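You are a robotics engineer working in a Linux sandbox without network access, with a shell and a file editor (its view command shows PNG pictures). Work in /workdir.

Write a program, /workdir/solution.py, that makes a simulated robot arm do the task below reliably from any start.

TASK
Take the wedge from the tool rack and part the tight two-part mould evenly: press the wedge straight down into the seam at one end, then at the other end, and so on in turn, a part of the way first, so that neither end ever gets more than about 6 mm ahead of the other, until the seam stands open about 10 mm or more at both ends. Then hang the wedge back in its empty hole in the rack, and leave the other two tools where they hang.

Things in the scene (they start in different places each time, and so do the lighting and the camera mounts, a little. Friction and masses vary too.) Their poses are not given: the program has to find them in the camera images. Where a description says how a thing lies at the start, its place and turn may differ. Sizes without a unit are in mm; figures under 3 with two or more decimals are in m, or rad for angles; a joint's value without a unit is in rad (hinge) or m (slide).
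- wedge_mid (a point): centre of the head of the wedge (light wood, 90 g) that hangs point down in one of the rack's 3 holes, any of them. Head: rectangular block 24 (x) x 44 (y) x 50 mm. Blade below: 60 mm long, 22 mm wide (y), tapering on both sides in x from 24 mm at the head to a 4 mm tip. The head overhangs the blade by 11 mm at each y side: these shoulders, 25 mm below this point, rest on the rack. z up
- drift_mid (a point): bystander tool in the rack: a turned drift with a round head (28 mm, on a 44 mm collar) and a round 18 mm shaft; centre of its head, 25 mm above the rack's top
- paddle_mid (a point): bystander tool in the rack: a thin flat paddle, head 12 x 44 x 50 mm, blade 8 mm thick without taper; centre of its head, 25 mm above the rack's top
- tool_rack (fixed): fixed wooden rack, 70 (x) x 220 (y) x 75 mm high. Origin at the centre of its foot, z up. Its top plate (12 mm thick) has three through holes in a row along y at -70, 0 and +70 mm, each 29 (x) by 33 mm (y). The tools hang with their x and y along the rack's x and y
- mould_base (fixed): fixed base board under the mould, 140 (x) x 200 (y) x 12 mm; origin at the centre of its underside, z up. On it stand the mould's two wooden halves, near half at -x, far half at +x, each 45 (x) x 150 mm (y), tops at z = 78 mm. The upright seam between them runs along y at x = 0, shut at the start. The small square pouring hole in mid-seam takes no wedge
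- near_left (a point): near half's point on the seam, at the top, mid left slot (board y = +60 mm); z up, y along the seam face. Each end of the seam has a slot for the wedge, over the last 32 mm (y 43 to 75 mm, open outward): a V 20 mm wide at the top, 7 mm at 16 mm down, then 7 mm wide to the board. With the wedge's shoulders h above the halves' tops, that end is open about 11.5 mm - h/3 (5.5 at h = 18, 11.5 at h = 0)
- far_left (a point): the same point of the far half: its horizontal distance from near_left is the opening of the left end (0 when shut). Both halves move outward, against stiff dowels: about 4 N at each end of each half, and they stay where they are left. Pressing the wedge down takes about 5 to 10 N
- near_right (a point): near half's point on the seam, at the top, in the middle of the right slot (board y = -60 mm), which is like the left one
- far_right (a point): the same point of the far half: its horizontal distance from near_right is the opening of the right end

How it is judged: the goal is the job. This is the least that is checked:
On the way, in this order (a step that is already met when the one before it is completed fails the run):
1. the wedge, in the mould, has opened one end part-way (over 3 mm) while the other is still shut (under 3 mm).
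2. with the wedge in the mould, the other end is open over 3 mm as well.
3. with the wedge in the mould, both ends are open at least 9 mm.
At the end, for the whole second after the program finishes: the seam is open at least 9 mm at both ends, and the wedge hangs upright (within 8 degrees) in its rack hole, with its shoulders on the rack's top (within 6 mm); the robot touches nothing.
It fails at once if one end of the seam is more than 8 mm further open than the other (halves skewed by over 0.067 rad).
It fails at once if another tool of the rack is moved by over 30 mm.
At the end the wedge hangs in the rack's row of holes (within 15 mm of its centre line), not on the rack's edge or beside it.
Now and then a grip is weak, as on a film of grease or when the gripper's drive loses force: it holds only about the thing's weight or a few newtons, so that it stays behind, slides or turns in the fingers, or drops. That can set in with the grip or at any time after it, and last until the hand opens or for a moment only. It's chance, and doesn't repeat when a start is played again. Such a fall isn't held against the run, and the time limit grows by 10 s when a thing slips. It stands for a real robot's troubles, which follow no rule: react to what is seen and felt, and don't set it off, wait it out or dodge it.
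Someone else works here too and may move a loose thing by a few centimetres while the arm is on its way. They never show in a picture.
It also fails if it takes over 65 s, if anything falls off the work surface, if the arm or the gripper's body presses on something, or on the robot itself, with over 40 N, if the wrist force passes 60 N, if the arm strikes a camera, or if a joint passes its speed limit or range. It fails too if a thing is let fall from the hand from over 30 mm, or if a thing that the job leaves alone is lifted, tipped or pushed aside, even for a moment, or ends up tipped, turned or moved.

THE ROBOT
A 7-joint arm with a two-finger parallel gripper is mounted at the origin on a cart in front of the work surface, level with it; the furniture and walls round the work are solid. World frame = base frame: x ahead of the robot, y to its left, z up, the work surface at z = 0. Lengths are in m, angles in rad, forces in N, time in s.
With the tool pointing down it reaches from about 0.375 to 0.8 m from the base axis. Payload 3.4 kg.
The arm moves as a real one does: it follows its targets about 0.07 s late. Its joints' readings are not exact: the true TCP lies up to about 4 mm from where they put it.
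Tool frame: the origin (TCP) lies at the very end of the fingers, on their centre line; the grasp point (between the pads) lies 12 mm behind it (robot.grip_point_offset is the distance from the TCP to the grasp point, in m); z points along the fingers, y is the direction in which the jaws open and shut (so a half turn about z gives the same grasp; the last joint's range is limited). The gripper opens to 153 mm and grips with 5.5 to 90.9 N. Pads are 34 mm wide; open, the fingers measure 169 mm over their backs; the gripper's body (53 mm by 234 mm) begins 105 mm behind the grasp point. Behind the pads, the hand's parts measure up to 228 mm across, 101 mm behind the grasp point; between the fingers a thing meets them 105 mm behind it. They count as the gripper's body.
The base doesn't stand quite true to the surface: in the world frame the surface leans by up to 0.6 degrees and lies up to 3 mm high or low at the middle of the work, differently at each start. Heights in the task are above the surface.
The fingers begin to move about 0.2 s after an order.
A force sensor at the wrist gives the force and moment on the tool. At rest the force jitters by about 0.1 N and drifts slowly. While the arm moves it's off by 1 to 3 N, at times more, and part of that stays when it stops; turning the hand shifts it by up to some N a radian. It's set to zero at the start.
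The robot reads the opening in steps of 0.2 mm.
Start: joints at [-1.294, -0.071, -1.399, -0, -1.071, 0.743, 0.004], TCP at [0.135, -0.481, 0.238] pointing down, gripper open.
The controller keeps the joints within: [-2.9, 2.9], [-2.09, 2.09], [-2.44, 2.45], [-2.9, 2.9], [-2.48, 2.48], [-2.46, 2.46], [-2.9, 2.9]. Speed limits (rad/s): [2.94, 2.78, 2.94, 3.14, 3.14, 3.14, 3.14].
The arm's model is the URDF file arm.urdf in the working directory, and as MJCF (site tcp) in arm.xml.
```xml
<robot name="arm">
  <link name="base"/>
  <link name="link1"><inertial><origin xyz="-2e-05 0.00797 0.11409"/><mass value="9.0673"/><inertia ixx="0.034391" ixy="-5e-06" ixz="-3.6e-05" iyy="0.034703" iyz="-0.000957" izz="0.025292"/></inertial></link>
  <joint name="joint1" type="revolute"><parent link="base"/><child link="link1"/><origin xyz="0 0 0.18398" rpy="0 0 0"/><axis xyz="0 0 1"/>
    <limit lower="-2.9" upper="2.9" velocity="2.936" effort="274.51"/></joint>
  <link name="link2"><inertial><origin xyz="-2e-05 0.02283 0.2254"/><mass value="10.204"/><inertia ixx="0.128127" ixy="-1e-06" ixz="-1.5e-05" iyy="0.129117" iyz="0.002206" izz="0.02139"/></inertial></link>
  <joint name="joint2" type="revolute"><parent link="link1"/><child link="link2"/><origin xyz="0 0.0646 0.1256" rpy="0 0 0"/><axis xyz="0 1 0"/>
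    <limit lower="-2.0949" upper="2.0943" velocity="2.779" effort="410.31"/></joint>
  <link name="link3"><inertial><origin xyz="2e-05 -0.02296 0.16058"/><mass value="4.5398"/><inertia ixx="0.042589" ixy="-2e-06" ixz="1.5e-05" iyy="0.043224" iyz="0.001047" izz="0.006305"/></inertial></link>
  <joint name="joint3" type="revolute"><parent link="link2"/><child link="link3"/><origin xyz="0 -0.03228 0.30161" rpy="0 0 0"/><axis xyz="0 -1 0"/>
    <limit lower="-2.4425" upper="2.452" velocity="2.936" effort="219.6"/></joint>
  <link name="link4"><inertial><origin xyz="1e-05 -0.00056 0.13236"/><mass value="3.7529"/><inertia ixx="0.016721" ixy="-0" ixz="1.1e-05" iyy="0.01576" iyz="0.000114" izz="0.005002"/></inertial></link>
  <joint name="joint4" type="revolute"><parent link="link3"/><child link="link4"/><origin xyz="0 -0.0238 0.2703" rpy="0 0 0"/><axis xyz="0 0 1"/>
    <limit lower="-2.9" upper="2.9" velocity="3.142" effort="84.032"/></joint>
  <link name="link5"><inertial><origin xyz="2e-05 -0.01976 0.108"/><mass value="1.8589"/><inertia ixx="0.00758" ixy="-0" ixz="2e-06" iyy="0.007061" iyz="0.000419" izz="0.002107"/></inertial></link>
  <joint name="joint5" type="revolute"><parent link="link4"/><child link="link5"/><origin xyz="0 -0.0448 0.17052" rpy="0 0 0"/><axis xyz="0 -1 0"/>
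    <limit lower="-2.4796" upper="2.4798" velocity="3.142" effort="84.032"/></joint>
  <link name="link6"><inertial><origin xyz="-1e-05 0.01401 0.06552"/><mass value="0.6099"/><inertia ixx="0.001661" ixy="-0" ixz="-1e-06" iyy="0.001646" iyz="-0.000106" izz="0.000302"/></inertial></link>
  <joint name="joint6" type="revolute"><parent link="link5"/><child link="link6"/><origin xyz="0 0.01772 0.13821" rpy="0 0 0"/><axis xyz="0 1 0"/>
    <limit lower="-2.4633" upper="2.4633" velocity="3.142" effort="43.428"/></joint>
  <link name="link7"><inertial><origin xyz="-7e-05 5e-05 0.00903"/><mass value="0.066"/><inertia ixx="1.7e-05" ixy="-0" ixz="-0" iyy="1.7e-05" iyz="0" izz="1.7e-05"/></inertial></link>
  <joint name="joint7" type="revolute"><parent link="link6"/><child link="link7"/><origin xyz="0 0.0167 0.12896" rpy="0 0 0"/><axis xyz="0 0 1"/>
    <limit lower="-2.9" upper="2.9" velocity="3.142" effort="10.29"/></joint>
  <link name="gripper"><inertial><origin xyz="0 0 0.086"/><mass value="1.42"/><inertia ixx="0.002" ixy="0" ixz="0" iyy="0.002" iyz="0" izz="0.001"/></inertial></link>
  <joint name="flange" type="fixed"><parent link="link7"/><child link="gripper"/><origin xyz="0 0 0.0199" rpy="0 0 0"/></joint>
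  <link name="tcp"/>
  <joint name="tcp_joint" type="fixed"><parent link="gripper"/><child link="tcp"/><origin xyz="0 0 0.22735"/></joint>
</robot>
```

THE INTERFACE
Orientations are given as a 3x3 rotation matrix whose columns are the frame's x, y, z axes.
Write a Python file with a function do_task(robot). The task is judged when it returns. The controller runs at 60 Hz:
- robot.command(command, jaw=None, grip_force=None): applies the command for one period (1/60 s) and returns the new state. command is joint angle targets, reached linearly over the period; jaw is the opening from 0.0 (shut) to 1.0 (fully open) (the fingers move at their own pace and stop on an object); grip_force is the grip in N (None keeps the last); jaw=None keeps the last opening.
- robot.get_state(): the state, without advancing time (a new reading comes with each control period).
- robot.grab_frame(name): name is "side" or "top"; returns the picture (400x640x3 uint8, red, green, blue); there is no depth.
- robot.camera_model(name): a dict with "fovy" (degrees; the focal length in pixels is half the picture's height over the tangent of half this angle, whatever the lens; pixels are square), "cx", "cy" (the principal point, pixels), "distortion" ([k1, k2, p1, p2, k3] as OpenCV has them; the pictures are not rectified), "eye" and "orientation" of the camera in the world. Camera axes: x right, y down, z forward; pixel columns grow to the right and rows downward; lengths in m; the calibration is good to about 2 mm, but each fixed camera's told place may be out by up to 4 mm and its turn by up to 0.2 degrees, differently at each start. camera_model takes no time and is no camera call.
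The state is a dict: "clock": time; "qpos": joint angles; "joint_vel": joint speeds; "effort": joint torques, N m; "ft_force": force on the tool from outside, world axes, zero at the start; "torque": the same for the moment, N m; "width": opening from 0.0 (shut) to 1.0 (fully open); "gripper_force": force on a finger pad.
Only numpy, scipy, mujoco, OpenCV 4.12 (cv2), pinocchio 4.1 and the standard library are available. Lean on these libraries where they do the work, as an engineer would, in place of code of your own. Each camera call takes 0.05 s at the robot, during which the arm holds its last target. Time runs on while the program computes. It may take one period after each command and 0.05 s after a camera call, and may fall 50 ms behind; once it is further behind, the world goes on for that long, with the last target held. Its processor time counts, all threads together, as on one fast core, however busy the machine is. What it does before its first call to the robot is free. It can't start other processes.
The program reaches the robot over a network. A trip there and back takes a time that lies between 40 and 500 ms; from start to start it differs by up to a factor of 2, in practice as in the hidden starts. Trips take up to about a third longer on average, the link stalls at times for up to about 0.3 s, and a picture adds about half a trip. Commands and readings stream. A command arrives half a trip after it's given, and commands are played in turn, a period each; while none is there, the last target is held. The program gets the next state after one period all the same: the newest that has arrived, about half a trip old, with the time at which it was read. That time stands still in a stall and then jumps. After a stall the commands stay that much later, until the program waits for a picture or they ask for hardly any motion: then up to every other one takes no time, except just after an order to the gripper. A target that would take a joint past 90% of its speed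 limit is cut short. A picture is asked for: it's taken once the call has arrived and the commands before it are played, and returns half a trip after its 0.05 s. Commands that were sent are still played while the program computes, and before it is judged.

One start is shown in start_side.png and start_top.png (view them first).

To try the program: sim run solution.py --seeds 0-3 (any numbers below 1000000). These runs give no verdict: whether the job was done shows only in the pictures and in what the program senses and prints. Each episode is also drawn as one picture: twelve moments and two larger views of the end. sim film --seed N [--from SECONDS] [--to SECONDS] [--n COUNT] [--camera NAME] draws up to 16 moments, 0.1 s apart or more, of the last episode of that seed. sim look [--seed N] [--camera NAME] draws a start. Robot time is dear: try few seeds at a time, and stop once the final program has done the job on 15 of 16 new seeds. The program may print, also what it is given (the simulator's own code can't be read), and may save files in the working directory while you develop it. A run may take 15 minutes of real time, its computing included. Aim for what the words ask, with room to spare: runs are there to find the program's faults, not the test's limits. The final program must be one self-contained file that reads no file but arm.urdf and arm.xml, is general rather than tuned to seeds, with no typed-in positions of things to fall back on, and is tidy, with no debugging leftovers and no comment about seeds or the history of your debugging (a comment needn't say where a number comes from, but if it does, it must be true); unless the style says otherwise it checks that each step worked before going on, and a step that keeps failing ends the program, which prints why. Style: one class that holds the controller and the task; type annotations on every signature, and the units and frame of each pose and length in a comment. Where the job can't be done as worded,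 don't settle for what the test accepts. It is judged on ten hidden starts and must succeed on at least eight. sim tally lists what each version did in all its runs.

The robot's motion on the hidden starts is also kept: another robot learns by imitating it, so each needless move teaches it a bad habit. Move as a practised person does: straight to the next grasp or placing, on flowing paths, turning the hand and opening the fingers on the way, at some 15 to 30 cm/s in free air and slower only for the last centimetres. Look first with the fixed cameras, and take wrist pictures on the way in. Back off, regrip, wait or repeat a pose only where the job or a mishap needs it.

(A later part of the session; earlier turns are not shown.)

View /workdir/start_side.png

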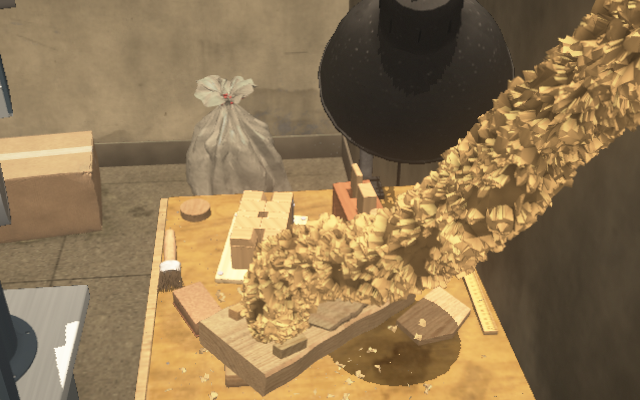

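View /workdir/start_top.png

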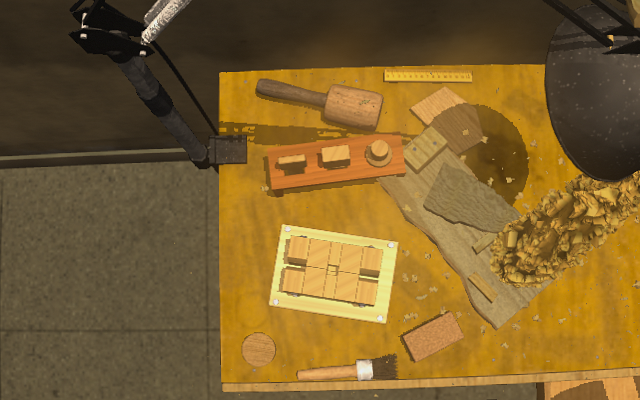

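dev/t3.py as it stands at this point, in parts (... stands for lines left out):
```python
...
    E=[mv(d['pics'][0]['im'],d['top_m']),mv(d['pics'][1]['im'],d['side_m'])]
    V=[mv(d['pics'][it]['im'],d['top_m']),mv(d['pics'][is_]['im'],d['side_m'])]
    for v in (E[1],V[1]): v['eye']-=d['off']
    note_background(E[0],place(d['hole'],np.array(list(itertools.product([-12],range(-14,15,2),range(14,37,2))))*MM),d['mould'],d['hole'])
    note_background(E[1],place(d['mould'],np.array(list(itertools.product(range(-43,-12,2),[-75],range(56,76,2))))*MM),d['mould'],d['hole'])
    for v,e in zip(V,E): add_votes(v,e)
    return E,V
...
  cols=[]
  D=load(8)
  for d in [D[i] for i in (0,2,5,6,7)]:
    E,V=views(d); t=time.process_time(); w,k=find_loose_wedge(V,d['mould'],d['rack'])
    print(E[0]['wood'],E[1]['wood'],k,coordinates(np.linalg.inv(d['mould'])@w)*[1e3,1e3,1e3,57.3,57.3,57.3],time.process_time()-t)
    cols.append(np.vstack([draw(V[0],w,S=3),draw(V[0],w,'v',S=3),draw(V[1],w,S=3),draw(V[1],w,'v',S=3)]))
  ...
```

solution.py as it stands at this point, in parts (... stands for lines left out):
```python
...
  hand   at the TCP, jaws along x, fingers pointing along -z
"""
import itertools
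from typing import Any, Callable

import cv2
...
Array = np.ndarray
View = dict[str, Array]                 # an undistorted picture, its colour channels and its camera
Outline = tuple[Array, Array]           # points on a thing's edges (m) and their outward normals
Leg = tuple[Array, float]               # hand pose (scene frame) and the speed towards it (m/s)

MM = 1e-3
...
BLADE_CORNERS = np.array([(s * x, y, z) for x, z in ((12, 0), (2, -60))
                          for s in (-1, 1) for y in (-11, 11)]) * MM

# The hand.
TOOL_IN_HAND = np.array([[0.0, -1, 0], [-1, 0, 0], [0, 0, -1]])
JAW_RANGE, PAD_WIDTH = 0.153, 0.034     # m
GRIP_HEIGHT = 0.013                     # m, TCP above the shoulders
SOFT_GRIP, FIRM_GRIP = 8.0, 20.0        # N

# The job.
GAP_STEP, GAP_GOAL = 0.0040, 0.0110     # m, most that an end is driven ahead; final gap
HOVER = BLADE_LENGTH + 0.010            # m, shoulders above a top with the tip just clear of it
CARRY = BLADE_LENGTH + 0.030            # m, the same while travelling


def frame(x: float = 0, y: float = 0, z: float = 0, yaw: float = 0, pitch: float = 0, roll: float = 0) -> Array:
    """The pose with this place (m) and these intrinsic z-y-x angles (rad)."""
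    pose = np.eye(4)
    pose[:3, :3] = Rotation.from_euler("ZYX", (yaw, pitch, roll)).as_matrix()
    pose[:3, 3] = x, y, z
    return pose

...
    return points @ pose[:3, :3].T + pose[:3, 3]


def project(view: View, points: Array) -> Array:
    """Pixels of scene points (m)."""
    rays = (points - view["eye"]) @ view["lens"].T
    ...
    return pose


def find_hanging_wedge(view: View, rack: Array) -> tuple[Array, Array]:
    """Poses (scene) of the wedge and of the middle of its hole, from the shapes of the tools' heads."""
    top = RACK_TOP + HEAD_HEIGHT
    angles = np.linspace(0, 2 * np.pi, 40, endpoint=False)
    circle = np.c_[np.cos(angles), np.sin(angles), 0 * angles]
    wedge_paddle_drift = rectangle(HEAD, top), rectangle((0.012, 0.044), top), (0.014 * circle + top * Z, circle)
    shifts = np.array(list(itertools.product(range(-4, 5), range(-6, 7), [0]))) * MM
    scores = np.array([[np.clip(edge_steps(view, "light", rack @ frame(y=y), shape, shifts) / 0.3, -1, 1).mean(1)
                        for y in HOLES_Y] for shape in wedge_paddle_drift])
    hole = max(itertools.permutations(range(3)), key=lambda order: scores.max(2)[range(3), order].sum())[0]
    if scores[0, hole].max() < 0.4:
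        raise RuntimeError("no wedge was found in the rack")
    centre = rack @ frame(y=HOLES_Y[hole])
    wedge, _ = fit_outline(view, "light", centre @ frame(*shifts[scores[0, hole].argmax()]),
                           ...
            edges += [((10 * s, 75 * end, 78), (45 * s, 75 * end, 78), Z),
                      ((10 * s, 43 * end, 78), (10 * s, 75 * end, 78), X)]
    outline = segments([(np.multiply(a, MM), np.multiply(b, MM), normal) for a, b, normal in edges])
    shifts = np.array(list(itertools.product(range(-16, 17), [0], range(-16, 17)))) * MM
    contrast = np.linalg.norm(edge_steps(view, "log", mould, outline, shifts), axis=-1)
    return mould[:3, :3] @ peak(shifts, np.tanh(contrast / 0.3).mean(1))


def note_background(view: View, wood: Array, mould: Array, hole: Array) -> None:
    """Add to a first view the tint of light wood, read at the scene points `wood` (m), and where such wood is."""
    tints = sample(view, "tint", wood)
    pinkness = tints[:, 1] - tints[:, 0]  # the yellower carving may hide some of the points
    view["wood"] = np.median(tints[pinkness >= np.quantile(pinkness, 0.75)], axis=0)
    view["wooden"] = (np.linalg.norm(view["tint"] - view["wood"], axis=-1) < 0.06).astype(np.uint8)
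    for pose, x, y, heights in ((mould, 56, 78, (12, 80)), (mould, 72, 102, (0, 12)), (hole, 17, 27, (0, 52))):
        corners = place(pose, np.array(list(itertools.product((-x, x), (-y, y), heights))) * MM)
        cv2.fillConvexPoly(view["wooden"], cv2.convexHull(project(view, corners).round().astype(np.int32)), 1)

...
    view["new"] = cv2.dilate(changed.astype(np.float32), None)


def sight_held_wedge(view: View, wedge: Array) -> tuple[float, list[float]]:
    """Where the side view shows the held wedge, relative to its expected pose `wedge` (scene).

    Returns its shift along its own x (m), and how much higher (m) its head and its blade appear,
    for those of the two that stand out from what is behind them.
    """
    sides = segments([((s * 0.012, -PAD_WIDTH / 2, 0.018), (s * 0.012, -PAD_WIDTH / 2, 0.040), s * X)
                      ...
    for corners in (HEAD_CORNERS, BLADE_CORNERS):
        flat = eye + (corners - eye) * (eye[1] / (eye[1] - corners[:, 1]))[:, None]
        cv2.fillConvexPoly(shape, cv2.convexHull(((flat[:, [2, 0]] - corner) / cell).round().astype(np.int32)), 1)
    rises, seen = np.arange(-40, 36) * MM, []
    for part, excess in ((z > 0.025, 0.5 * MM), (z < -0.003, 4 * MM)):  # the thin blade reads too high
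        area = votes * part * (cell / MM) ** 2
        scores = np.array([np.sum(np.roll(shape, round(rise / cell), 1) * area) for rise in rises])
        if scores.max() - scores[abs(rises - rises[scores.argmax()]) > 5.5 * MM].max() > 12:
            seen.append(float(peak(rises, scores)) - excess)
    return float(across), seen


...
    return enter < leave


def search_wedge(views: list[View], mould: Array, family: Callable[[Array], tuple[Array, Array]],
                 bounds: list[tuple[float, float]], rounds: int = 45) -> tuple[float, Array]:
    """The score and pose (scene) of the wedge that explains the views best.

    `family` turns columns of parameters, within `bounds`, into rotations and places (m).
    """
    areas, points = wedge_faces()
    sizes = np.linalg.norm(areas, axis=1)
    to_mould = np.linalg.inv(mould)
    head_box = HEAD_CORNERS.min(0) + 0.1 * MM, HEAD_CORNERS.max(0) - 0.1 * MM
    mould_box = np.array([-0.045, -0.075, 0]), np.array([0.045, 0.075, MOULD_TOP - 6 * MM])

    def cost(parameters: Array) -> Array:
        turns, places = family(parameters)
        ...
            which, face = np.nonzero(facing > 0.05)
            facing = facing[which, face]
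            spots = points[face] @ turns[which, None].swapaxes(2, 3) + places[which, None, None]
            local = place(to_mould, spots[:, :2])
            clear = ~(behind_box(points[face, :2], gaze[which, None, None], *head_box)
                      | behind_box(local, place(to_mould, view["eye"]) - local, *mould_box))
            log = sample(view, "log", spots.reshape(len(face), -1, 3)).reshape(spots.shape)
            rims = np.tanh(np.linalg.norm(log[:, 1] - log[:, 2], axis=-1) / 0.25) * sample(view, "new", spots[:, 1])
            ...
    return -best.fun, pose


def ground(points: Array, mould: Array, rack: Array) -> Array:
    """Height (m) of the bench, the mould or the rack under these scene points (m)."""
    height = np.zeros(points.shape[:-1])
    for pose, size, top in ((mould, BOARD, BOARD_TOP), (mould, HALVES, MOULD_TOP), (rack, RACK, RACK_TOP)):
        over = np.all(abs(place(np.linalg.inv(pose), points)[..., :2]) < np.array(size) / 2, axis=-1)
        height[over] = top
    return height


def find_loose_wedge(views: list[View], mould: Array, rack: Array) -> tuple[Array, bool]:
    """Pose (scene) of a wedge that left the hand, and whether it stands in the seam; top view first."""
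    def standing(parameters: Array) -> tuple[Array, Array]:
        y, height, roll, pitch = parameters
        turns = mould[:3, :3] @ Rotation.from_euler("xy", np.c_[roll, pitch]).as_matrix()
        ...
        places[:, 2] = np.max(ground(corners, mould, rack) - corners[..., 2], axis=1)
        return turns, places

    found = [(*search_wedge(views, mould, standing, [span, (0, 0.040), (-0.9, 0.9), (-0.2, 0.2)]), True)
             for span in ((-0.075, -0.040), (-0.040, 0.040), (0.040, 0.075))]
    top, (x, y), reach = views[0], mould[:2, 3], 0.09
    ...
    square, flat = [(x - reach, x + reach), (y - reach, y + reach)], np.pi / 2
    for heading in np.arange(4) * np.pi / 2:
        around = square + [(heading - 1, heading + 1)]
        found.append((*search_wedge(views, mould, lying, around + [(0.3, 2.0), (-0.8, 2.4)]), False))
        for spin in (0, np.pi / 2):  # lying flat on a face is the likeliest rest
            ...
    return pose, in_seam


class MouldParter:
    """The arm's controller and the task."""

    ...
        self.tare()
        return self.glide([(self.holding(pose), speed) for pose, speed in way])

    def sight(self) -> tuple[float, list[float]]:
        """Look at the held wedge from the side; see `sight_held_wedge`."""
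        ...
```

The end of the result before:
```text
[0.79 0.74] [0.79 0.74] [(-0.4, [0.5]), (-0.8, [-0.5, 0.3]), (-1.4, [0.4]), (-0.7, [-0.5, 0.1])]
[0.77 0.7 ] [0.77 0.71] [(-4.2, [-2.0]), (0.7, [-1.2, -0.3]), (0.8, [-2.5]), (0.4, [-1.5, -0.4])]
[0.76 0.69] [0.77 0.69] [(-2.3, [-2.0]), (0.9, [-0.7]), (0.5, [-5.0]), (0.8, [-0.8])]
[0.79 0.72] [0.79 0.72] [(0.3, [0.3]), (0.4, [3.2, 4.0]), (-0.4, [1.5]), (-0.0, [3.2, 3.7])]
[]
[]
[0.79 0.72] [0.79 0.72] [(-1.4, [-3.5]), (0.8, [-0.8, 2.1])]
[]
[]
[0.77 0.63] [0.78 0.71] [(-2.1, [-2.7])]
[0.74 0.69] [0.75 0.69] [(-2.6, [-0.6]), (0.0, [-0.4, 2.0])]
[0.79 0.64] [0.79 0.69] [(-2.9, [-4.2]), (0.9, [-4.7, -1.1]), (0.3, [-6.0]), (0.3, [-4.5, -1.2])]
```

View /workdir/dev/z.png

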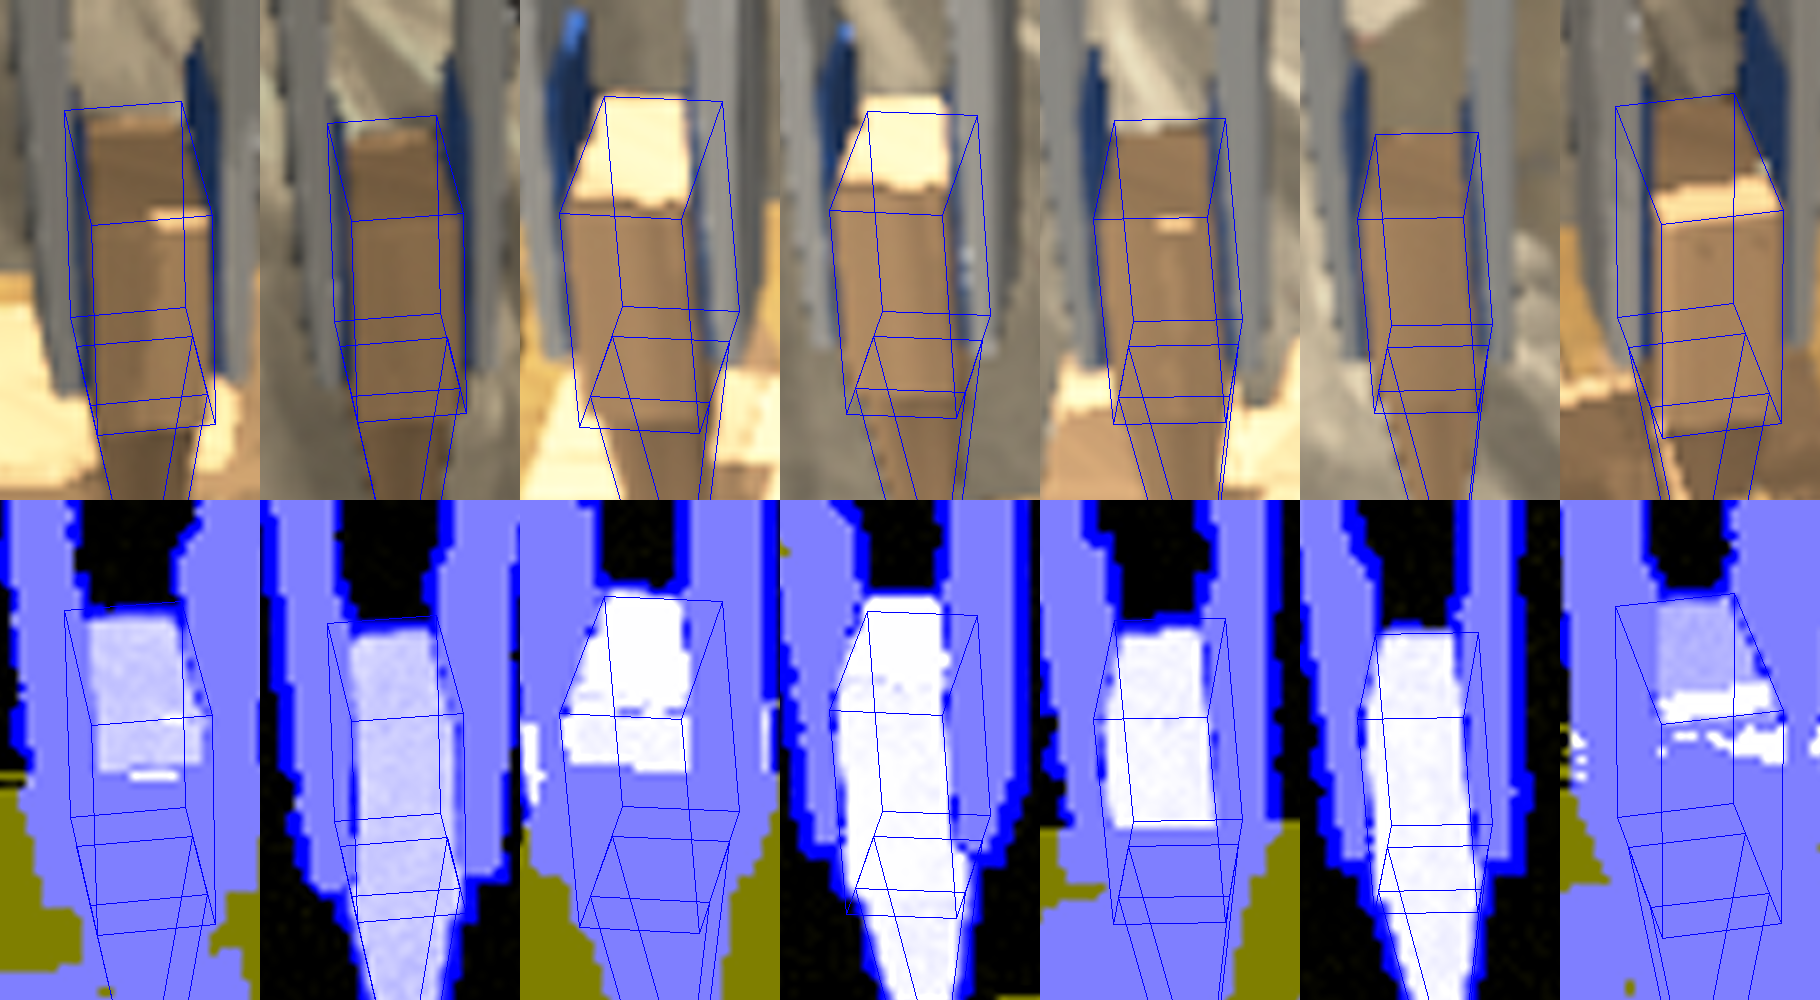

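```bash
cd /workdir; python - <<'E'
s=open('solution.py').read()
def rep(a,b):
    global s
    assert s.count(a)==1,(a,s.count(a)); s=s.replace(a,b)
s=s[:s.index('class MouldParter')]
a=s.index('# The hand.'); b=s.index('def frame(')
s=s[:a]+'''# The hand.
TOOL_IN_HAND = np.array([[0.0, -1, 0], [-1, 0, 0], [0, 0, -1]])
JAW_RANGE, PAD_WIDTH, FINGER = 0.153, 0.034, 0.009  # m; the last is a finger's thickness
PALM, PALM_HEIGHT = (0.234, 0.053), 0.113           # m, the body's underside and its height over the TCP
GRIP_HEIGHT = 0.016                     # m, TCP above the shoulders
SOFT_GRIP, FIRM_GRIP = 8.0, 20.0        # N; even the firm grip slides before a jam overloads the wrist

# The job.
GAP_STEP = 0.004                        # m, how far an end is driven ahead of the other
HOVER = BLADE_LENGTH + 0.010            # m, shoulders above a seat with the tip just clear of it
CARRY = BLADE_LENGTH + 0.030            # m, the same while travelling, with room for a slip
SLIDE = 0.007                           # m, a shift in the fingers that counts as a slip
SEATED = 10.0                           # N, more than parting the halves takes
MISHAPS = 6                             # how many are put right before giving up


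'''+s[b:]
rep("Leg = tuple","Box = tuple[Array, Array, Array]        # a pose (scene) and two opposite corners (m) in its frame\nLeg = tuple")
rep("def project(",'''def turned(pose: Array, yaw: float = 0, height: float = 0) -> Array:
    """`pose` turned by `yaw` (rad) about the vertical through it, and raised by `height` (m)."""
    return frame(*pose[:3, 3] + height * Z, yaw=yaw) @ frame(*-pose[:3, 3]) @ pose


def project(''')
rep("def find_hanging_wedge(view: View, rack: Array) -> tuple[Array, Array]:","def find_hanging_wedge(view: View, rack: Array) -> tuple[Array, Array] | None:")
rep("middle of its hole, from the shapes of the tools' heads.","middle of its hole, by the shapes of the heads; None if it is gone.")
rep('''.max() < 0.4:
        raise RuntimeError("no wedge was found in the rack")''','''.max() < 0.55:
        return None''')
rep("-> tuple[float, list[float]]:","-> tuple[float, float, float]:")
rep('''    Returns its shift along its own x (m), and how much higher (m) its head and its blade appear,
    for those of the two that stand out from what is behind them.''','''    Returns its shift along its own x (m), and the least rise (m) of its head and of its blade that
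    the picture demands. A part that is hidden demands none.''')
rep('''    rises, seen = np.arange(-40, 36) * MM, []
    for part, excess in ((z > 0.025, 0.5 * MM), (z < -0.003, 4 * MM)):  # the thin blade reads too high
''','''    rises, least = np.arange(-40, 36) * MM, []
    for part, excess in ((z > 0.025, 0.0), (z < -0.003, 4 * MM)):  # the thin blade reads too high
''')
rep('''round(rise / cell), 1) * area) for rise in rises])
        if scores.max() - scores[abs(rises - rises[scores.argmax()]) > 5.5 * MM].max() > 12:
            seen.append(float(peak(rises, scores)) - excess)
    return float(across), seen''','''round((rise + excess) / cell), 1) * area) for rise in rises])
        least.append(float(min(rises[scores > scores.max() - 8], key=abs)))
    return float(across), *least''')
rep("def search_wedge(views: list[View], mould: Array,","def search_wedge(views: list[View], screen: Box,")
rep("into rotations and places (m).\n","into rotations and places (m).\n    The box `screen` may hide part of the wedge.\n")
rep("    to_mould = np.linalg.inv(mould)\n","    to_screen = np.linalg.inv(screen[0])\n")
rep("    mould_box = np.array([-0.045, -0.075, 0]), np.array([0.045, 0.075, MOULD_TOP - 6 * MM])\n","")
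s=s.replace("place(to_mould,","place(to_screen,").replace("*mould_box","*screen[1:]").replace("search_wedge(views, mould,","search_wedge(views, halves,")
rep('''def find_loose_wedge(views: list[View], mould: Array, rack: Array) -> tuple[Array, bool]:
    """Pose (scene) of a wedge that left the hand, and whether it stands in the seam; top view first."""
''','''def find_loose_wedge(views: list[View], mould: Array, rack: Array) -> Array:
    """Pose (scene) of a fallen wedge, standing in the seam or lying anywhere; the top view comes first."""
''')
a=s.index('    found = [(*search_wedge')
s=s[:a]+'''    halves = mould, np.array([-0.045, -0.075, 0]), np.array([0.045, 0.075, MOULD_TOP - 6 * MM])
    top, (x, y), reach = views[0], mould[:2, 3], 0.09
    fresh = cv2.blur(np.maximum(top["votes"], 0) * top["new"], (15, 15))
    if fresh.max() > 0.55:
        row, column = np.unravel_index(fresh.argmax(), fresh.shape)
        ray = np.linalg.solve(top["lens"], (column, row, 1))
        (x, y, _), reach = top["eye"] + ray * (0.03 - top["eye"][2]) / ray[2], 0.06

    # Each search is (bonus, family, bounds, rounds); standing and lying flat are the likelier rests.
    searches = [(0.15, standing, [span, (0, 0.040), (-0.9, 0.9), (-0.2, 0.2)], 45)
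                for span in ((-0.075, -0.040), (-0.040, 0.040), (0.040, 0.075))]
    for heading in np.arange(4) * np.pi / 2:
        around = [(x - reach, x + reach), (y - reach, y + reach), (heading - 1, heading + 1)]
        searches.append((0.0, lying, around + [(0.3, 2.0), (-0.8, 2.4)], 45))
        searches += [(0.2, lying, around + [(np.pi / 2,) * 2, (spin, spin)], 25) for spin in (0, np.pi / 2)]
    best, pose = 0.3, None
    for bonus, *search in searches:
        score, candidate = search_wedge(views, halves, *search)
        if score + bonus > best:
            best, pose = score + bonus, candidate
    if pose is None:
        raise RuntimeError("the wedge is nowhere to be seen")
    return pose


def plan_pick(wedge: Array, mould: Array, rack: Array) -> tuple[Array, Array, float]:
    """A grasp from above for a wedge at any pose (scene).

    Returns the hand's pose (scene), the wedge's pose in the hand, and the jaws' opening (m) on the way in.
    """
    centre, options = place(wedge, HEAD_HEIGHT / 2 * Z), []
    for axis, sign, roll, pitch, spare in itertools.product((0, 1), (-1, 1), (0, -0.3, 0.3), (0, -0.14, 0.14),
                                                            (0.012, 0.006)):
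        jaws = sign * wedge[:3, axis]
        if abs(jaws[2]) > 0.72:
            continue
        square = frame(*centre, np.arctan2(jaws[1], jaws[0]), -np.arcsin(jaws[2]), roll)
        hand, inner = square @ frame(pitch=pitch), HEAD[axis] / 2 + spare
        fingers = list(itertools.product((-inner - FINGER, -inner, inner, inner + FINGER),
                                         (-PAD_WIDTH / 2, 0, PAD_WIDTH / 2), [0]))
        palm = list(itertools.product(np.linspace(-0.5, 0.5, 13) * PALM[0], (-PALM[1] / 2, PALM[1] / 2), [PALM_HEIGHT]))
        points = place(hand, np.array(fingers + palm))
        depth = min(np.min(points[:, 2] - ground(points, mould, rack, tools=True)) - 0.008, 0.009)
        in_hand = frame(z=depth) @ np.linalg.inv(square) @ wedge
        covered = place(in_hand, HEAD_CORNERS)[:, 2].max()  # m of the head between the pads
        hand = hand @ frame(z=-depth)
        if covered > 0.010 and -3.9 < coordinates(hand)[3] < 1.3:
            cost = 2 * np.arccos(hand[2, 2] - 1e-9) + (in_hand[1, 2] < -0.1) + 0.3 * axis - 50 * spare
            options.append((cost - 200 * min(covered, 0.016), hand, in_hand, 2 * inner))
    if not options:
        raise RuntimeError("the wedge lies where the fingers cannot get at it")
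    return min(options, key=lambda option: option[0])[1:]


class MouldParter:
    """The arm's controller and the task."""

    def __init__(self, robot: Any) -> None:
        self.model = mujoco.MjModel.from_xml_path("arm.xml")
        self.data = mujoco.MjData(self.model)
        self.robot = robot
        self.state = robot.get_state()
        self.rest = np.array(self.state["qpos"])            # rad, the posture that the arm stays near
        self.joints = self.rest.copy()                      # rad, the last joint targets
        self.target = coordinates(self.forward(self.rest))  # the hand's last target (world)
        self.bias = np.zeros(3)                             # m, world minus scene
        self.jaw, self.grip = 1.0, SOFT_GRIP                # share of the jaws' range; N
        self.zero = np.zeros(6)                             # N and N m, the wrist sensor's free reading
        self.side_offset = np.zeros(3)                      # m, the side camera's error against the scene
        self.backgrounds: dict[str, View] = {}              # both views before the arm came in
        self.mould = self.rack = self.hole = np.eye(4)      # poses (scene); `hole` is on the rack's top
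        self.in_hand: Array | None = None                   # the wedge's pose (hand frame) while held
        self.sighted = False                                # this grip has been seen from the side
        self.askew = False                                  # the wedge may have turned in the fingers
        self.unsure = False                                 # its place in the hand is known only roughly
        self.hung = False                                   # it is back in the rack
        self.gaps = {-1: 0.0, 1: 0.0}                       # m, opening of the right and left ends
        self.sure_gaps = dict(self.gaps)                    # m, the same without a press still unconfirmed

    # Senses

    def look(self, name: str) -> View:
        """Take a picture, undistort it and derive its channels; colour ratios hardly change in shadow."""
        picture, model = self.robot.grab_frame(name), self.robot.camera_model(name)
        self.state = self.robot.get_state()
        focal = picture.shape[0] / 2 / np.tan(np.radians(model["fovy"]) / 2)
        matrix = np.array([[focal, 0, model["cx"]], [0, focal, model["cy"]], [0, 0, 1]])
        rgb = cv2.undistort(picture, matrix, np.asarray(model["distortion"], float)).astype(np.float32) + 1
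        r, g, b = cv2.split(rgb)
        return {"eye": np.asarray(model["eye"]) - self.side_offset * (name == "side"),
                "lens": matrix @ np.asarray(model["orientation"]).T,
                "rgb": rgb, "log": np.log(rgb), "light": np.log(g), "tint": cv2.merge([g / r, b / g]),
                "pale": b / g, "warm": r - b, "red": -g / r - 0.6 * np.clip((g - b) / np.maximum(r - b, 8), 0, 1)}

    def forward(self, joints: Array) -> Array:
        """The hand's pose (world) at these joint angles (rad)."""
        self.data.qpos[:] = joints
        mujoco.mj_kinematics(self.model, self.data)
        pose, tcp = np.eye(4), self.data.site("tcp")
        pose[:3, :3], pose[:3, 3] = tcp.xmat.reshape(3, 3) @ TOOL_IN_HAND, tcp.xpos
        return pose

    def hand(self) -> Array:
        """The hand's measured pose (scene)."""
        return frame(*-self.bias) @ self.forward(self.state["qpos"])

    def aim(self) -> Array:
        """The hand's commanded pose (scene)."""
        return frame(*-self.bias) @ frame(*self.target)

    def height_over(self, seat: Array) -> float:
        """Measured height (m) of the held wedge's shoulders above the pose `seat` (scene)."""
        return float((self.hand() @ self.in_hand)[2, 3] - seat[2, 3])

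    def width(self) -> float:
        """The jaws' opening (m)."""
        return self.state["width"] * JAW_RANGE

    def thickness(self) -> float:
        """The held head's size (m) between the pads."""
        return HEAD[int(abs(self.in_hand[0, 1]) > 0.7)]

    def wrench(self) -> Array:
        """Force (N) and moment (N m) on the hand since the last `tare`, in world axes."""
        return np.r_[self.state["ft_force"], self.state["torque"]] - self.zero

    def force(self) -> float:
        """Size of the force (N) on the hand."""
        return float(np.linalg.norm(self.wrench()[:3]))

    def tare(self, share: float = 1.0) -> None:
        """Take (this share of) the present wrist reading as that of a free hand."""
        self.zero = self.zero + share * self.wrench()

    def lost(self) -> bool:
        """Whether the jaws have shut on the place where the wedge's head was."""
        return self.in_hand is not None and self.width() < self.thickness() - 5 * MM

    def weak(self) -> bool:
        """Whether the pads press far less than they were told to."""
        return self.state["gripper_force"] < 0.6 * self.grip

    # Motion

    def solve(self, pose: Array, joints: Array) -> Array:
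        """Joint angles (rad) near `joints` that put the hand at the nearby `pose` (world)."""
        jacobian = np.zeros((6, 7))
        for pull in (0.05, 0.0):
            now = self.forward(joints)
            mujoco.mj_comPos(self.model, self.data)
            mujoco.mj_jacSite(self.model, self.data, jacobian[:3], jacobian[3:], self.model.site("tcp").id)
            error = np.r_[pose[:3, 3] - now[:3, 3], Rotation.from_matrix(pose[:3, :3] @ now[:3, :3].T).as_rotvec()]
            relax = pull * np.array([0, 1, 1, 3, 1, 1, 0]) * (self.rest - joints)
            joints = joints + relax + np.linalg.pinv(jacobian) @ (error - jacobian @ relax)
        return joints

    def step(self, target: Array) -> None:
        """Command the hand to these coordinates (world) for one period."""
        joints = self.solve(frame(*target), self.joints)
        if np.any(abs(joints) > self.model.jnt_range[:, 1] - 0.02) or np.any(abs(joints - self.joints) > 2.7 * PERIOD):
            raise RuntimeError("the arm cannot follow the path")
        self.tare(3 * np.linalg.norm(target[3:] - self.target[3:]))  # turning the hand shifts the sensor's zero
        self.target, self.joints = target, joints
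        self.state = self.robot.command(joints, self.jaw, self.grip)

    def hold(self, seconds: float, until: Callable[[], bool] = bool) -> None:
        """Keep still for this long, or `until` comes true."""
        for _ in range(round(seconds / PERIOD)):
            self.step(self.target)
            if until():
                return

    def give_way(self) -> Array:
        """Shift along the jaws' axis, away from a one-sided push; returns the shift (m, world)."""
        axes = frame(*self.target)[:3, :3]
        moment = self.wrench()[3:] @ axes[:, 1]  # far less noisy than the force itself
        shift = -axes[:, 0] * np.sign(moment) * np.clip((abs(moment) - 0.35) * 7 * MM, 0, 8 * MM) * PERIOD
        self.bias = self.bias + shift
        return shift

    def glide(self, legs: list[Leg], blend: float = 0.45, until: Callable[[], bool] = bool,
              yielding: bool = False) -> bool:
        """Move along the legs, rounding their corners over `blend` seconds.

        Stops early and returns False if `until` comes true, the wedge is lost or the hand runs into something.
        """
        corners, times = [self.target - np.r_[self.bias, 0, 0, 0]], [0.0]
        for pose, speed in legs:
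            corners.append(coordinates(pose))
            change = corners[-1] - corners[-2]
            times.append(times[-1] + max(np.linalg.norm(change[:3]) / speed, np.linalg.norm(change[3:5]) / 1.3,
                                         abs(change[5]) / 0.7, 1e-4))
        count = round(blend / PERIOD)
        window = np.hanning(count + 2)[1:-1]
        clock = np.arange(1 - count, times[-1] / PERIOD + count) * PERIOD
        path = np.array([np.convolve(np.interp(clock, times, values), window / window.sum(), "valid")
                         for values in np.array(corners).T]).T
        limit = self.force() + 15
        for point in path[1:]:
            if yielding:
                self.give_way()
            self.step(point + np.r_[self.bias, 0, 0, 0])
            if until() or self.lost() or self.force() > limit:
                return False
        return True

    def holding(self, wedge: Array) -> Array:
        """The hand's pose (scene) that puts the held wedge at the pose `wedge` (scene)."""
        return wedge @ np.linalg.inv(self.in_hand)

    def raised(self, height: float) -> Leg:
        """The leg straight up until the TCP is at least this high (m, scene)."""
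        return turned(self.aim(), height=max(height - self.aim()[2, 3], 0)), 0.15

    def open_jaws(self, opening: float) -> None:
        """Order the jaws to this opening (m); they move while the arm goes on."""
        self.in_hand, self.jaw, self.grip = None, opening / JAW_RANGE, SOFT_GRIP

    def let_go(self, spare: float) -> None:
        """Open by `spare` (m) on each side and wait until the pads are off the head."""
        thickness = self.thickness()
        self.open_jaws(thickness + 2 * spare)
        self.hold(1.0, lambda: self.width() > thickness + 2 * MM)

    def close_jaws(self, in_hand: Array) -> bool:
        """Close gently on a wedge at this pose (hand frame), centre on it and grip; whether it is held."""
        self.in_hand, self.jaw, self.grip, self.sighted = in_hand, 0.0, SOFT_GRIP, False
        self.hold(0.15)
        self.tare()
        self.hold(1.0, lambda: self.state["gripper_force"] > 3 or self.lost())
        for self.grip in (SOFT_GRIP, FIRM_GRIP):
            calm = 0
            for _ in range(60):
                shift = self.give_way()
                self.step(self.target + np.r_[shift, 0, 0, 0])
                calm = calm + 1 if np.linalg.norm(shift) < 0.02 * MM else 0
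                if calm >= 6:
                    break
        if abs(self.width() - self.thickness()) > 2.5 * MM:
            self.let_go(0.015)
        return self.in_hand is not None

    # The job

    def slot(self, end: int) -> Array:
        """The wedge's pose (scene) when fully home in the right (-1) or left (+1) slot."""
        return self.mould @ frame(y=end * SLOT_Y, z=MOULD_TOP)

    def bite(self, end: int) -> float:
        """Height (m) of the shoulders over the mould at which the blade meets both halves at this end."""
        return (FULL_GAP - self.gaps[end]) * TAPER

    def parted(self) -> bool:
        """Whether the wedge has been felt fully home at both ends."""
        return min(self.gaps.values()) >= FULL_GAP

    def survey(self) -> Array:
        """Find the mould, the rack and the wedge's hole; returns the wedge's pose (scene)."""
        top, side = self.look("top"), self.look("side")
        self.mould = find_block(top, "mould", "pale", BOARD, BOARD_TOP, (0, 0))
        self.rack = find_block(top, "rack", "red", RACK, RACK_TOP, (RACK_TOP - PLATE, 0))
        hanging = find_hanging_wedge(top, self.rack)
        if hanging is None:
            raise RuntimeError("no wedge was found in the rack")
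        wedge, self.hole = hanging
        self.side_offset = mould_offset(side, self.mould)
        side["eye"] = side["eye"] - self.side_offset
        self.bias = self.side_offset * X / 2  # in x the two cameras are equally to be trusted
        for view, wood in ((top, place(wedge, lattice([-12], range(-14, 15, 2), range(14, 37, 2)))),
                           (side, place(self.mould, lattice(range(-43, -12, 2), [-75], range(56, 76, 2))))):
            note_background(view, wood_tint(view, wood), self.mould, self.hole)
        self.backgrounds = {"top": top, "side": side}
        return wedge

    def swing_in(self, wedge: Array) -> list[Leg]:
        """The way from the start to above the wedge, with the arm drawn in as it passes the lamp."""
        start, end = coordinates(self.aim()), coordinates(wedge @ frame(z=HEAD_HEIGHT + 0.075))
        bend = np.r_[0.29 * end[:2] / np.linalg.norm(end[:2]), 0.28, (start[3:] + end[3:]) / 2]
        return [(frame(*((1 - u) ** 2 * start + 2 * u * (1 - u) * bend + u ** 2 * end)), 0.30)
                for u in np.linspace(0, 1, 25)[1:]]

    def grasp(self, wedge: Array, way: list[Leg]) -> bool:
        """Follow `way`, come down over the upright wedge at this pose (scene) and grip its head."""
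        self.open_jaws(HEAD[0] + 0.030)
        down = [(wedge @ frame(z=HEAD_HEIGHT + 0.010), 0.20), (wedge @ frame(z=GRIP_HEIGHT), 0.10)]
        return self.glide(way + down, blend=0.5) and self.close_jaws(frame(z=-GRIP_HEIGHT))

    def carry(self, seat: Array) -> bool:
        """Draw the wedge straight up and bring it in an arc to just above `seat` (scene); whether it arrived."""
        start, way = self.aim() @ self.in_hand, []
        if np.linalg.norm(start[:2, 3] - seat[:2, 3]) > 0.015:
            way.append((turned(start, height=max(MOULD_TOP + CARRY - start[2, 3], 0)), 0.15))
            for pose in (start, seat):  # leave and enter the rack by its front, past the other tools
                if np.linalg.norm(pose[:2, 3] - self.hole[:2, 3]) < 0.015:
                    way.append((self.hole @ frame(x=-0.045, z=CARRY), 0.25))
            way.append((seat @ frame(z=CARRY), 0.25))
        way.append((seat @ frame(z=HOVER), 0.12))
        return self.glide([(self.holding(pose), speed) for pose, speed in way],
                          until=lambda: self.height_over(seat) > 0.055 and self.force() > SEATED)

    def sight(self) -> float:
        """Look at the held wedge from the side; returns how far (m) it has slid up in the fingers, if at all."""
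        self.hold(0.05)
        view, background = self.look("side"), self.backgrounds["side"]
        wedge = self.hand() @ self.in_hand
        if not self.sighted:
            face = place(wedge, lattice(range(-6, 7, 2), [-22], range(0, 30, 2)))
            wooden = sample(view, "warm", face) > 25
            if wooden.mean() > 0.3:
                background["wood"] = wood_tint(view, face[wooden])
        add_votes(view, background)
        across, head, blade = sight_held_wedge(view, wedge)
        slide = next((rise for rise in (head, blade) if abs(rise) > SLIDE), 0.0)
        if not self.sighted and not slide:
            self.bias = self.bias - wedge[:3, 0] * across
            self.in_hand = self.in_hand @ frame(z=head / 2)  # the picture is no surer than the reckoning
            self.sighted = True
        return slide

    def lower(self, seat: Array, stages: list[tuple[float, float]], until: Callable[[], bool]) -> bool:
        """Lower the wedge into `seat` (scene) through stages of height (m) and speed (m/s); False if stopped."""
        if self.unsure and not self.feel_for(seat):
            return False
        self.tare()
        return self.glide([(self.holding(seat @ frame(z=height)), speed) for height, speed in stages],
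                          blend=0.4, until=until, yielding=True)

    def press(self, end: int) -> str | None:
        """Take the wedge to this end and drive it a step ahead of the other; returns the mishap, if any."""
        seat, bite = self.slot(end), self.bite(end)
        if not self.carry(seat):
            self.askew = True
            return "the wedge slipped or caught on the way to the mould"
        slide = self.sight()
        if slide or self.weak():
            self.in_hand = self.in_hand @ frame(z=slide)
            self.askew = not self.stand_in(end) or slide < 0
            return "the wedge slid in the fingers"
        self.sure_gaps = dict(self.gaps)  # it is still in place, so the last press went as deep as the hand did

        gap = min(self.gaps[-end] + GAP_STEP, FULL_GAP)
        stages = [(bite + 0.010, 0.08), ((FULL_GAP - gap) * TAPER, 0.035)]
        if gap == FULL_GAP:  # go on gently until the shoulders are felt on the mould
            stages[1:] = [(0.003, 0.035), (-0.009, 0.010)]
        arrived = self.lower(seat, stages, lambda: self.force() > SEATED or self.weak() and self.height_over(seat) < bite)
        height = self.height_over(seat)
        if self.lost():
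            return "the wedge slipped out in the slot"
        if self.weak() and height < bite or arrived and gap == FULL_GAP:
            self.regrip(seat @ frame(z=height if self.weak() else 0.7 * bite))
            return "the grip was too weak to press"
        if not arrived:
            if gap < FULL_GAP or height > SLIDE:
                self.askew = True
                return "the wedge jammed on its way into the slot"
            self.in_hand = self.in_hand @ frame(z=-height)
            self.sure_gaps[end] = gap
        self.gaps[end] = gap
        print(f"{'Left' if end > 0 else 'Right'} end pressed to {gap / MM:.1f} mm.")
        return None

    def hang(self) -> str | None:
        """Hang the wedge in its hole and draw the hand back; returns the mishap, if any."""
        if not self.carry(self.hole):
            self.askew = True
            return "the wedge slipped or caught on the way to the rack"
        self.grip = SOFT_GRIP
        borne = not self.lower(self.hole, [(0.015, 0.10), (0.003, 0.04), (-0.009, 0.010)],
                               lambda: self.wrench()[2] > 4.5 or self.force() > SEATED)
        height = self.height_over(self.hole)
        if self.lost() or height > 0.040:
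            self.grip, self.askew = FIRM_GRIP, True
            return "the wedge did not go into its hole"
        self.let_go(0.008 if self.thickness() == HEAD[0] else 0.005)
        self.glide([(self.aim() @ frame(z=0.070), 0.15)])
        self.hung = borne and abs(height) < SLIDE and self.parted() and not self.unsure
        return None if self.hung else "the wedge was set down by feel and needs a look"

    def work(self) -> str | None:
        """Press the ends in turn, then hang the wedge up; returns the mishap that interrupts this, if any."""
        while not self.hung:
            if self.in_hand is None:
                return "the wedge is not in the hand"
            if self.askew:
                mishap = self.straighten()
            elif self.parted():
                mishap = self.hang()
            else:
                mishap = self.press(min(self.gaps, key=self.gaps.get))
            if mishap:
                return mishap
        return None

    def run(self) -> None:
        """Do the job, putting mishaps right as they come."""
        wedge = self.survey()
        if self.grasp(wedge, self.swing_in(wedge)) and self.weak():
            self.regrip(self.aim() @ self.in_hand)
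        for count in itertools.count():
            mishap = self.work()
            if mishap is None:
                print("Done: the mould is parted and the wedge hangs in the rack.")
                return
            if count == MISHAPS:
                raise RuntimeError(f"{mishap}, after {count} earlier mishaps")
            print(f"At {self.state['clock']:.1f} s {mishap}.")
            if self.in_hand is None or self.lost() and not self.regrasp_below():
                self.retrieve()
            self.gaps = dict(self.sure_gaps)

    # Putting mishaps right

    def regrip(self, wedge: Array) -> bool:
        """Open a little round the wedge, which rests at this pose (scene), and grip it afresh from above."""
        hand = wedge @ frame(z=GRIP_HEIGHT, yaw=np.pi * (wedge[:3, 0] @ self.aim()[:3, 0] < 0))
        self.let_go(0.003)
        return self.glide([(hand, 0.08)], blend=0.3) and self.close_jaws(np.linalg.inv(hand) @ wedge)

    def stand_in(self, end: int) -> bool:
        """Set the wedge, now just above this slot, down in it and grip it afresh; whether that worked."""
        seat, bite = self.slot(end), self.bite(end)
        stages = [(bite + 0.010, 0.06), (bite - 0.002, 0.02)]
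        if not self.lower(seat, stages, lambda: self.force() > SEATED) and self.height_over(seat) > bite + 0.010:
            return False
        return not self.lost() and self.regrip(seat @ frame(z=self.height_over(seat)))

    def feel_for(self, seat: Array) -> bool:
        """Find the opening of `seat` (scene) with the tip, trying to either side; whether the tip went in."""
        believed = self.in_hand
        for shift in (0.0, 0.007, -0.007):
            self.in_hand = believed @ frame(y=shift)
            if shift:
                self.glide([(turned(self.aim(), height=0.008), 0.06), (self.holding(seat @ frame(z=HOVER)), 0.04)], 0.25)
            self.tare()
            if self.glide([(self.holding(seat @ frame(z=BLADE_LENGTH - 0.010)), 0.025)], 0.25,
                          lambda: self.wrench()[2] > 4):
                return True
        self.in_hand = believed
        return False

    def regrasp_below(self) -> bool:
        """If the wedge was lost right over its hole or a slot, take it up from there; whether that worked."""
        held = self.hand() @ self.in_hand
        for rest in [self.hole] + [self.slot(end) @ frame(z=self.bite(end)) for end in self.gaps]:
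            if np.linalg.norm(held[:2, 3] - rest[:2, 3]) < 0.012 and held[2, 2] > 0.99:
                stayed = held[2, 3] - rest[2, 3] < HEAD_HEIGHT - GRIP_HEIGHT + 0.012
                if rest is self.hole and (self.parted() or not stayed):
                    break
                self.open_jaws(HEAD[0] + 0.030)
                self.hold(1.0, lambda: self.width() > HEAD[0] + 0.020)
                self.askew = not stayed
                return self.grasp(rest, [])
        return False

    def retrieve(self) -> None:
        """Move out of the cameras' way, find the wedge, and pick it up unless its work is done."""
        self.open_jaws(HEAD[0] + 0.030)
        bearing = np.arctan2(self.mould[1, 3], self.mould[0, 3]) + 0.55
        self.glide([self.raised(0.20), (frame(0.55 * np.cos(bearing), 0.55 * np.sin(bearing), 0.25), 0.30)])
        self.hold(0.1)
        top = self.look("top")
        hanging = find_hanging_wedge(top, self.rack)
        self.askew = self.unsure = hanging is None
        if hanging is not None:
            self.hung = self.parted()
            if not self.hung:
                self.grasp(hanging[0], [(hanging[0] @ frame(x=-0.08, z=0.13), 0.30), (hanging[0] @ frame(z=0.10), 0.25)])
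            return
        side = self.look("side")
        add_votes(top, self.backgrounds["top"])
        add_votes(side, self.backgrounds["side"])
        wedge = find_loose_wedge([top, side], self.mould, self.rack)
        if self.pick(*plan_pick(wedge, self.mould, self.rack)):
            draw = 0.035 * (wedge[:3, 2] if wedge[2, 2] > 0.6 else Z)  # along the blade, if that is in the seam
            self.glide([(frame(*draw) @ self.aim(), 0.08)], 0.3)

    def pick(self, hand: Array, in_hand: Array, opening: float) -> bool:
        """Take the wedge with the hand at this pose (scene), opened this far (m); see `plan_pick`."""
        self.open_jaws(opening)
        back = hand @ frame(z=0.045)
        above = turned(back, height=max(0.17 - back[2, 3], 0))
        self.glide([(above, 0.25), (back, 0.15)])
        self.tare()
        if not self.glide([(hand, 0.04)], 0.25, lambda: self.force() > 5):
            self.glide([(self.hand() @ frame(z=0.003), 0.04)], 0.2)
        in_hand = frame(z=-place(np.linalg.inv(hand), self.aim()[:3, 3])[2]) @ in_hand
        return self.close_jaws(in_hand)

    def inspect(self) -> bool:
        """Show the side camera the plane in which the wedge can slip, and measure its pose in the hand."""
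        show = frame(*place(self.mould, np.array([-0.03, 0, MOULD_TOP + 0.16])), yaw=-np.pi / 2)
        if not self.glide([self.raised(0.19), (show, 0.20)]):
            return False
        self.hold(0.15)
        view, hand = self.look("side"), self.hand()
        add_votes(view, self.backgrounds["side"])
        head = place(self.in_hand, HEAD_HEIGHT / 2 * Z)

        def slipped(parameters: Array) -> tuple[Array, Array]:
            turns = Rotation.from_euler("x", parameters[2][:, None]).as_matrix() @ self.in_hand[:3, :3]
            places = head + parameters[:2].T @ [Y, Z] - turns[:, :, 2] * HEAD_HEIGHT / 2
            return hand[:3, :3] @ turns, place(hand, places)

        finger = (hand, np.array([self.thickness() / 2, -PAD_WIDTH / 2 - 3 * MM, -3 * MM]),
                  np.array([self.thickness() / 2 + FINGER, PAD_WIDTH / 2 + 3 * MM, PALM_HEIGHT]))
        score, wedge = search_wedge([view], finger, slipped, [(-0.025, 0.025), (-0.040, 0.030), (-1.0, 1.0)])
        if score > 0.3:
            self.in_hand = np.linalg.inv(hand) @ wedge
        self.unsure = True
        return score > 0.3

    def lay_and_regrasp(self) -> bool:
        """Lay the wedge on the mould's far half, head outward, and take it again with the hand at 45 degrees to it."""
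        edgeways = self.thickness() == HEAD[0]
        bed = frame(*place(self.mould, np.array([0.003, 0.015, MOULD_TOP + HEAD[edgeways] / 2])), yaw=-0.2)
        flat = [bed @ frame(pitch=np.pi / 2) @ frame(yaw=np.pi / 2 * edgeways + half) for half in (0, np.pi)]
        wedge = max(flat, key=lambda pose: self.holding(pose)[2, 2])
        if not self.glide([(turned(self.holding(wedge), height=0.050), 0.20),
                           (turned(self.holding(wedge), height=0.012), 0.10)]):
            return False
        self.tare()
        if self.glide([(turned(self.holding(wedge), height=-0.012), 0.015)], 0.2, lambda: self.force() > 3.5):
            return False
        wedge, opening = turned(wedge, height=self.height_over(wedge)), self.thickness() + 0.020
        self.let_go(0.010)
        hand = turned(bed, height=wedge[2, 3] - bed[2, 3]) @ frame(0.022, 0, 0.017 - HEAD[edgeways] / 2,
                                                                   -np.pi / 2, 0, -np.pi / 4)
        self.glide([self.raised(0.16)])
        return self.pick(hand, np.linalg.inv(hand) @ wedge, opening)

    def straighten(self) -> str | None:
        """Get a wedge that sits askew in the fingers into the usual grip; returns the mishap, if any."""
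        if not self.inspect():
            return "the wedge could not be made out in the hand"
        lean, broadside = np.arccos(np.clip(self.in_hand[2, 2], -1, 1)), self.thickness() == HEAD[1]
        if (lean > 0.9 or broadside and self.in_hand[1, 2] < -0.2) and not self.lay_and_regrasp():
            return "the wedge could not be turned over"
        self.askew = False
        tcp = np.linalg.inv(self.in_hand)[:3, 3]  # m, wedge frame
        flips = [self.in_hand @ frame(yaw=half) for half in (0, np.pi)]
        if broadside:  # the fingers do not fit a slot that way: hang it up, with the hand leaning towards the robot
            self.in_hand = max(flips, key=lambda pose: pose[1, 0])
            return self.hang()
        if lean < 0.12 and abs(tcp[2] - GRIP_HEIGHT) < 0.009:
            self.in_hand = max(flips, key=lambda pose: pose[0, 0])
            return None
        self.in_hand = max(flips, key=lambda pose: pose[2, 1])  # the hand leans left, away from the lamp
        if self.carry(self.slot(-1)) and self.stand_in(-1):
            return None
        self.askew = True
        return "the wedge could not be stood in the mould"


def do_task(robot: Any) -> None:
    """Do the job, or print why it was given up."""
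    try:
        MouldParter(robot).run()
    except RuntimeError as reason:
        print(f"Stopped: {reason}.")
'''
rep('''def ground(points: Array, mould: Array, rack: Array) -> Array:
    """Height (m) of the bench, the mould or the rack under these scene points (m)."""
    height = np.zeros(points.shape[:-1])
    for pose, size, top in ((mould, BOARD, BOARD_TOP), (mould, HALVES, MOULD_TOP), (rack, RACK, RACK_TOP)):
''','''def ground(points: Array, mould: Array, rack: Array, tools: bool = False) -> Array:
    """Height (m) of the bench, the mould, the rack or its row of `tools` under these scene points (m)."""
    height = np.zeros(points.shape[:-1])
    blocks = [(mould, BOARD, BOARD_TOP), (mould, HALVES, MOULD_TOP), (rack, RACK, RACK_TOP)]
    for pose, size, top in blocks + tools * [(rack, (0.050, 0.195), RACK_TOP + HEAD_HEIGHT)]:
''')
rep('''def note_background(view: View, wood: Array, mould: Array, hole: Array) -> None:
    """Add to a first view the tint of light wood, read at the scene points `wood` (m), and where such wood is."""
    tints = sample(view, "tint", wood)
    pinkness = tints[:, 1] - tints[:, 0]  # the yellower carving may hide some of the points
    view["wood"] = np.median(tints[pinkness >= np.quantile(pinkness, 0.75)], axis=0)
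''','''def wood_tint(view: View, points: Array) -> Array:
    """The tint (green/red, blue/green) of the light wood at these scene points (m)."""
    tints = sample(view, "tint", points)
    pinkness = tints[:, 1] - tints[:, 0]  # the yellower carving may hide some of the points
    return np.median(tints[pinkness >= np.median(pinkness)], axis=0)


def note_background(view: View, wood: Array, mould: Array, hole: Array) -> None:
    """Add to a first view the tint of light wood, and a mask of where such wood is."""
    view["wood"] = wood
''')
rep("def project(",'''def lattice(xs: Iterable[int], ys: Iterable[int], zs: Iterable[int]) -> Array:
    """Points (m) at all combinations of these coordinates (mm)."""
    return np.array(list(itertools.product(xs, ys, zs))) * MM


def project(''')
rep("import Any, Callable","import Any, Callable, Iterable")
rep("np.array(list(itertools.product(range(-4, 5), range(-6, 7), [0]))) * MM","lattice(range(-4, 5), range(-6, 7), [0])")
rep("np.array(list(itertools.product(range(-16, 17), [0], range(-16, 17)))) * MM","lattice(range(-16, 17), [0], range(-16, 17))")
rep("np.array(list(itertools.product((-x, x), (-y, y), heights))) * MM","lattice((-x, x), (-y, y), heights)")
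open('solution.py','w').write(s)
t=open('dev/t3.py').read()
t=t.replace("note_background(E[0],","note_background(E[0],wood_tint(E[0],").replace("note_background(E[1],","note_background(E[1],wood_tint(E[1],").replace("*MM),d['mould']","*MM)),d['mould']").replace("w,k=find_loose_wedge(V,d['mould'],d['rack'])","w=find_loose_wedge(V,d['mould'],d['rack']); k=find_hanging_wedge(V[0],d['rack']); h,ih,o=plan_pick(w,d['mould'],d['rack']); print('  pick',coordinates(h),coordinates(ih),o)")
t=t.replace("D=load(8)","D=load(8); print([find_hanging_wedge(views(d)[1][0],d['rack']) is not None for d in D])")
open('dev/t3.py','w').write(t)
E
cd dev; OMP_NUM_THREADS=1 python t3.py
```

```text
[False, True, False, True, True, False, False, False]
Traceback (most recent call last):
  File "/workdir/dev/t3.py", line 23, in <module>
    E,V=views(d); t=time.process_time(); w=find_loose_wedge(V,d['mould'],d['rack']); k=find_hanging_wedge(V[0],d['rack']); h,ih,o=plan_pick(w,d['mould'],d['rack']); print('  pick',coordinates(h),coordinates(ih),o)
                                                                                                                                  ~~~~~~~~~^^^^^^^^^^^^^^^^^^^^^^^^
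  File "/workdir/solution.py", line 425, in plan_pick
    raise RuntimeError("the wedge lies where the fingers cannot get at it")
RuntimeError: the wedge lies where the fingers cannot get at it
```

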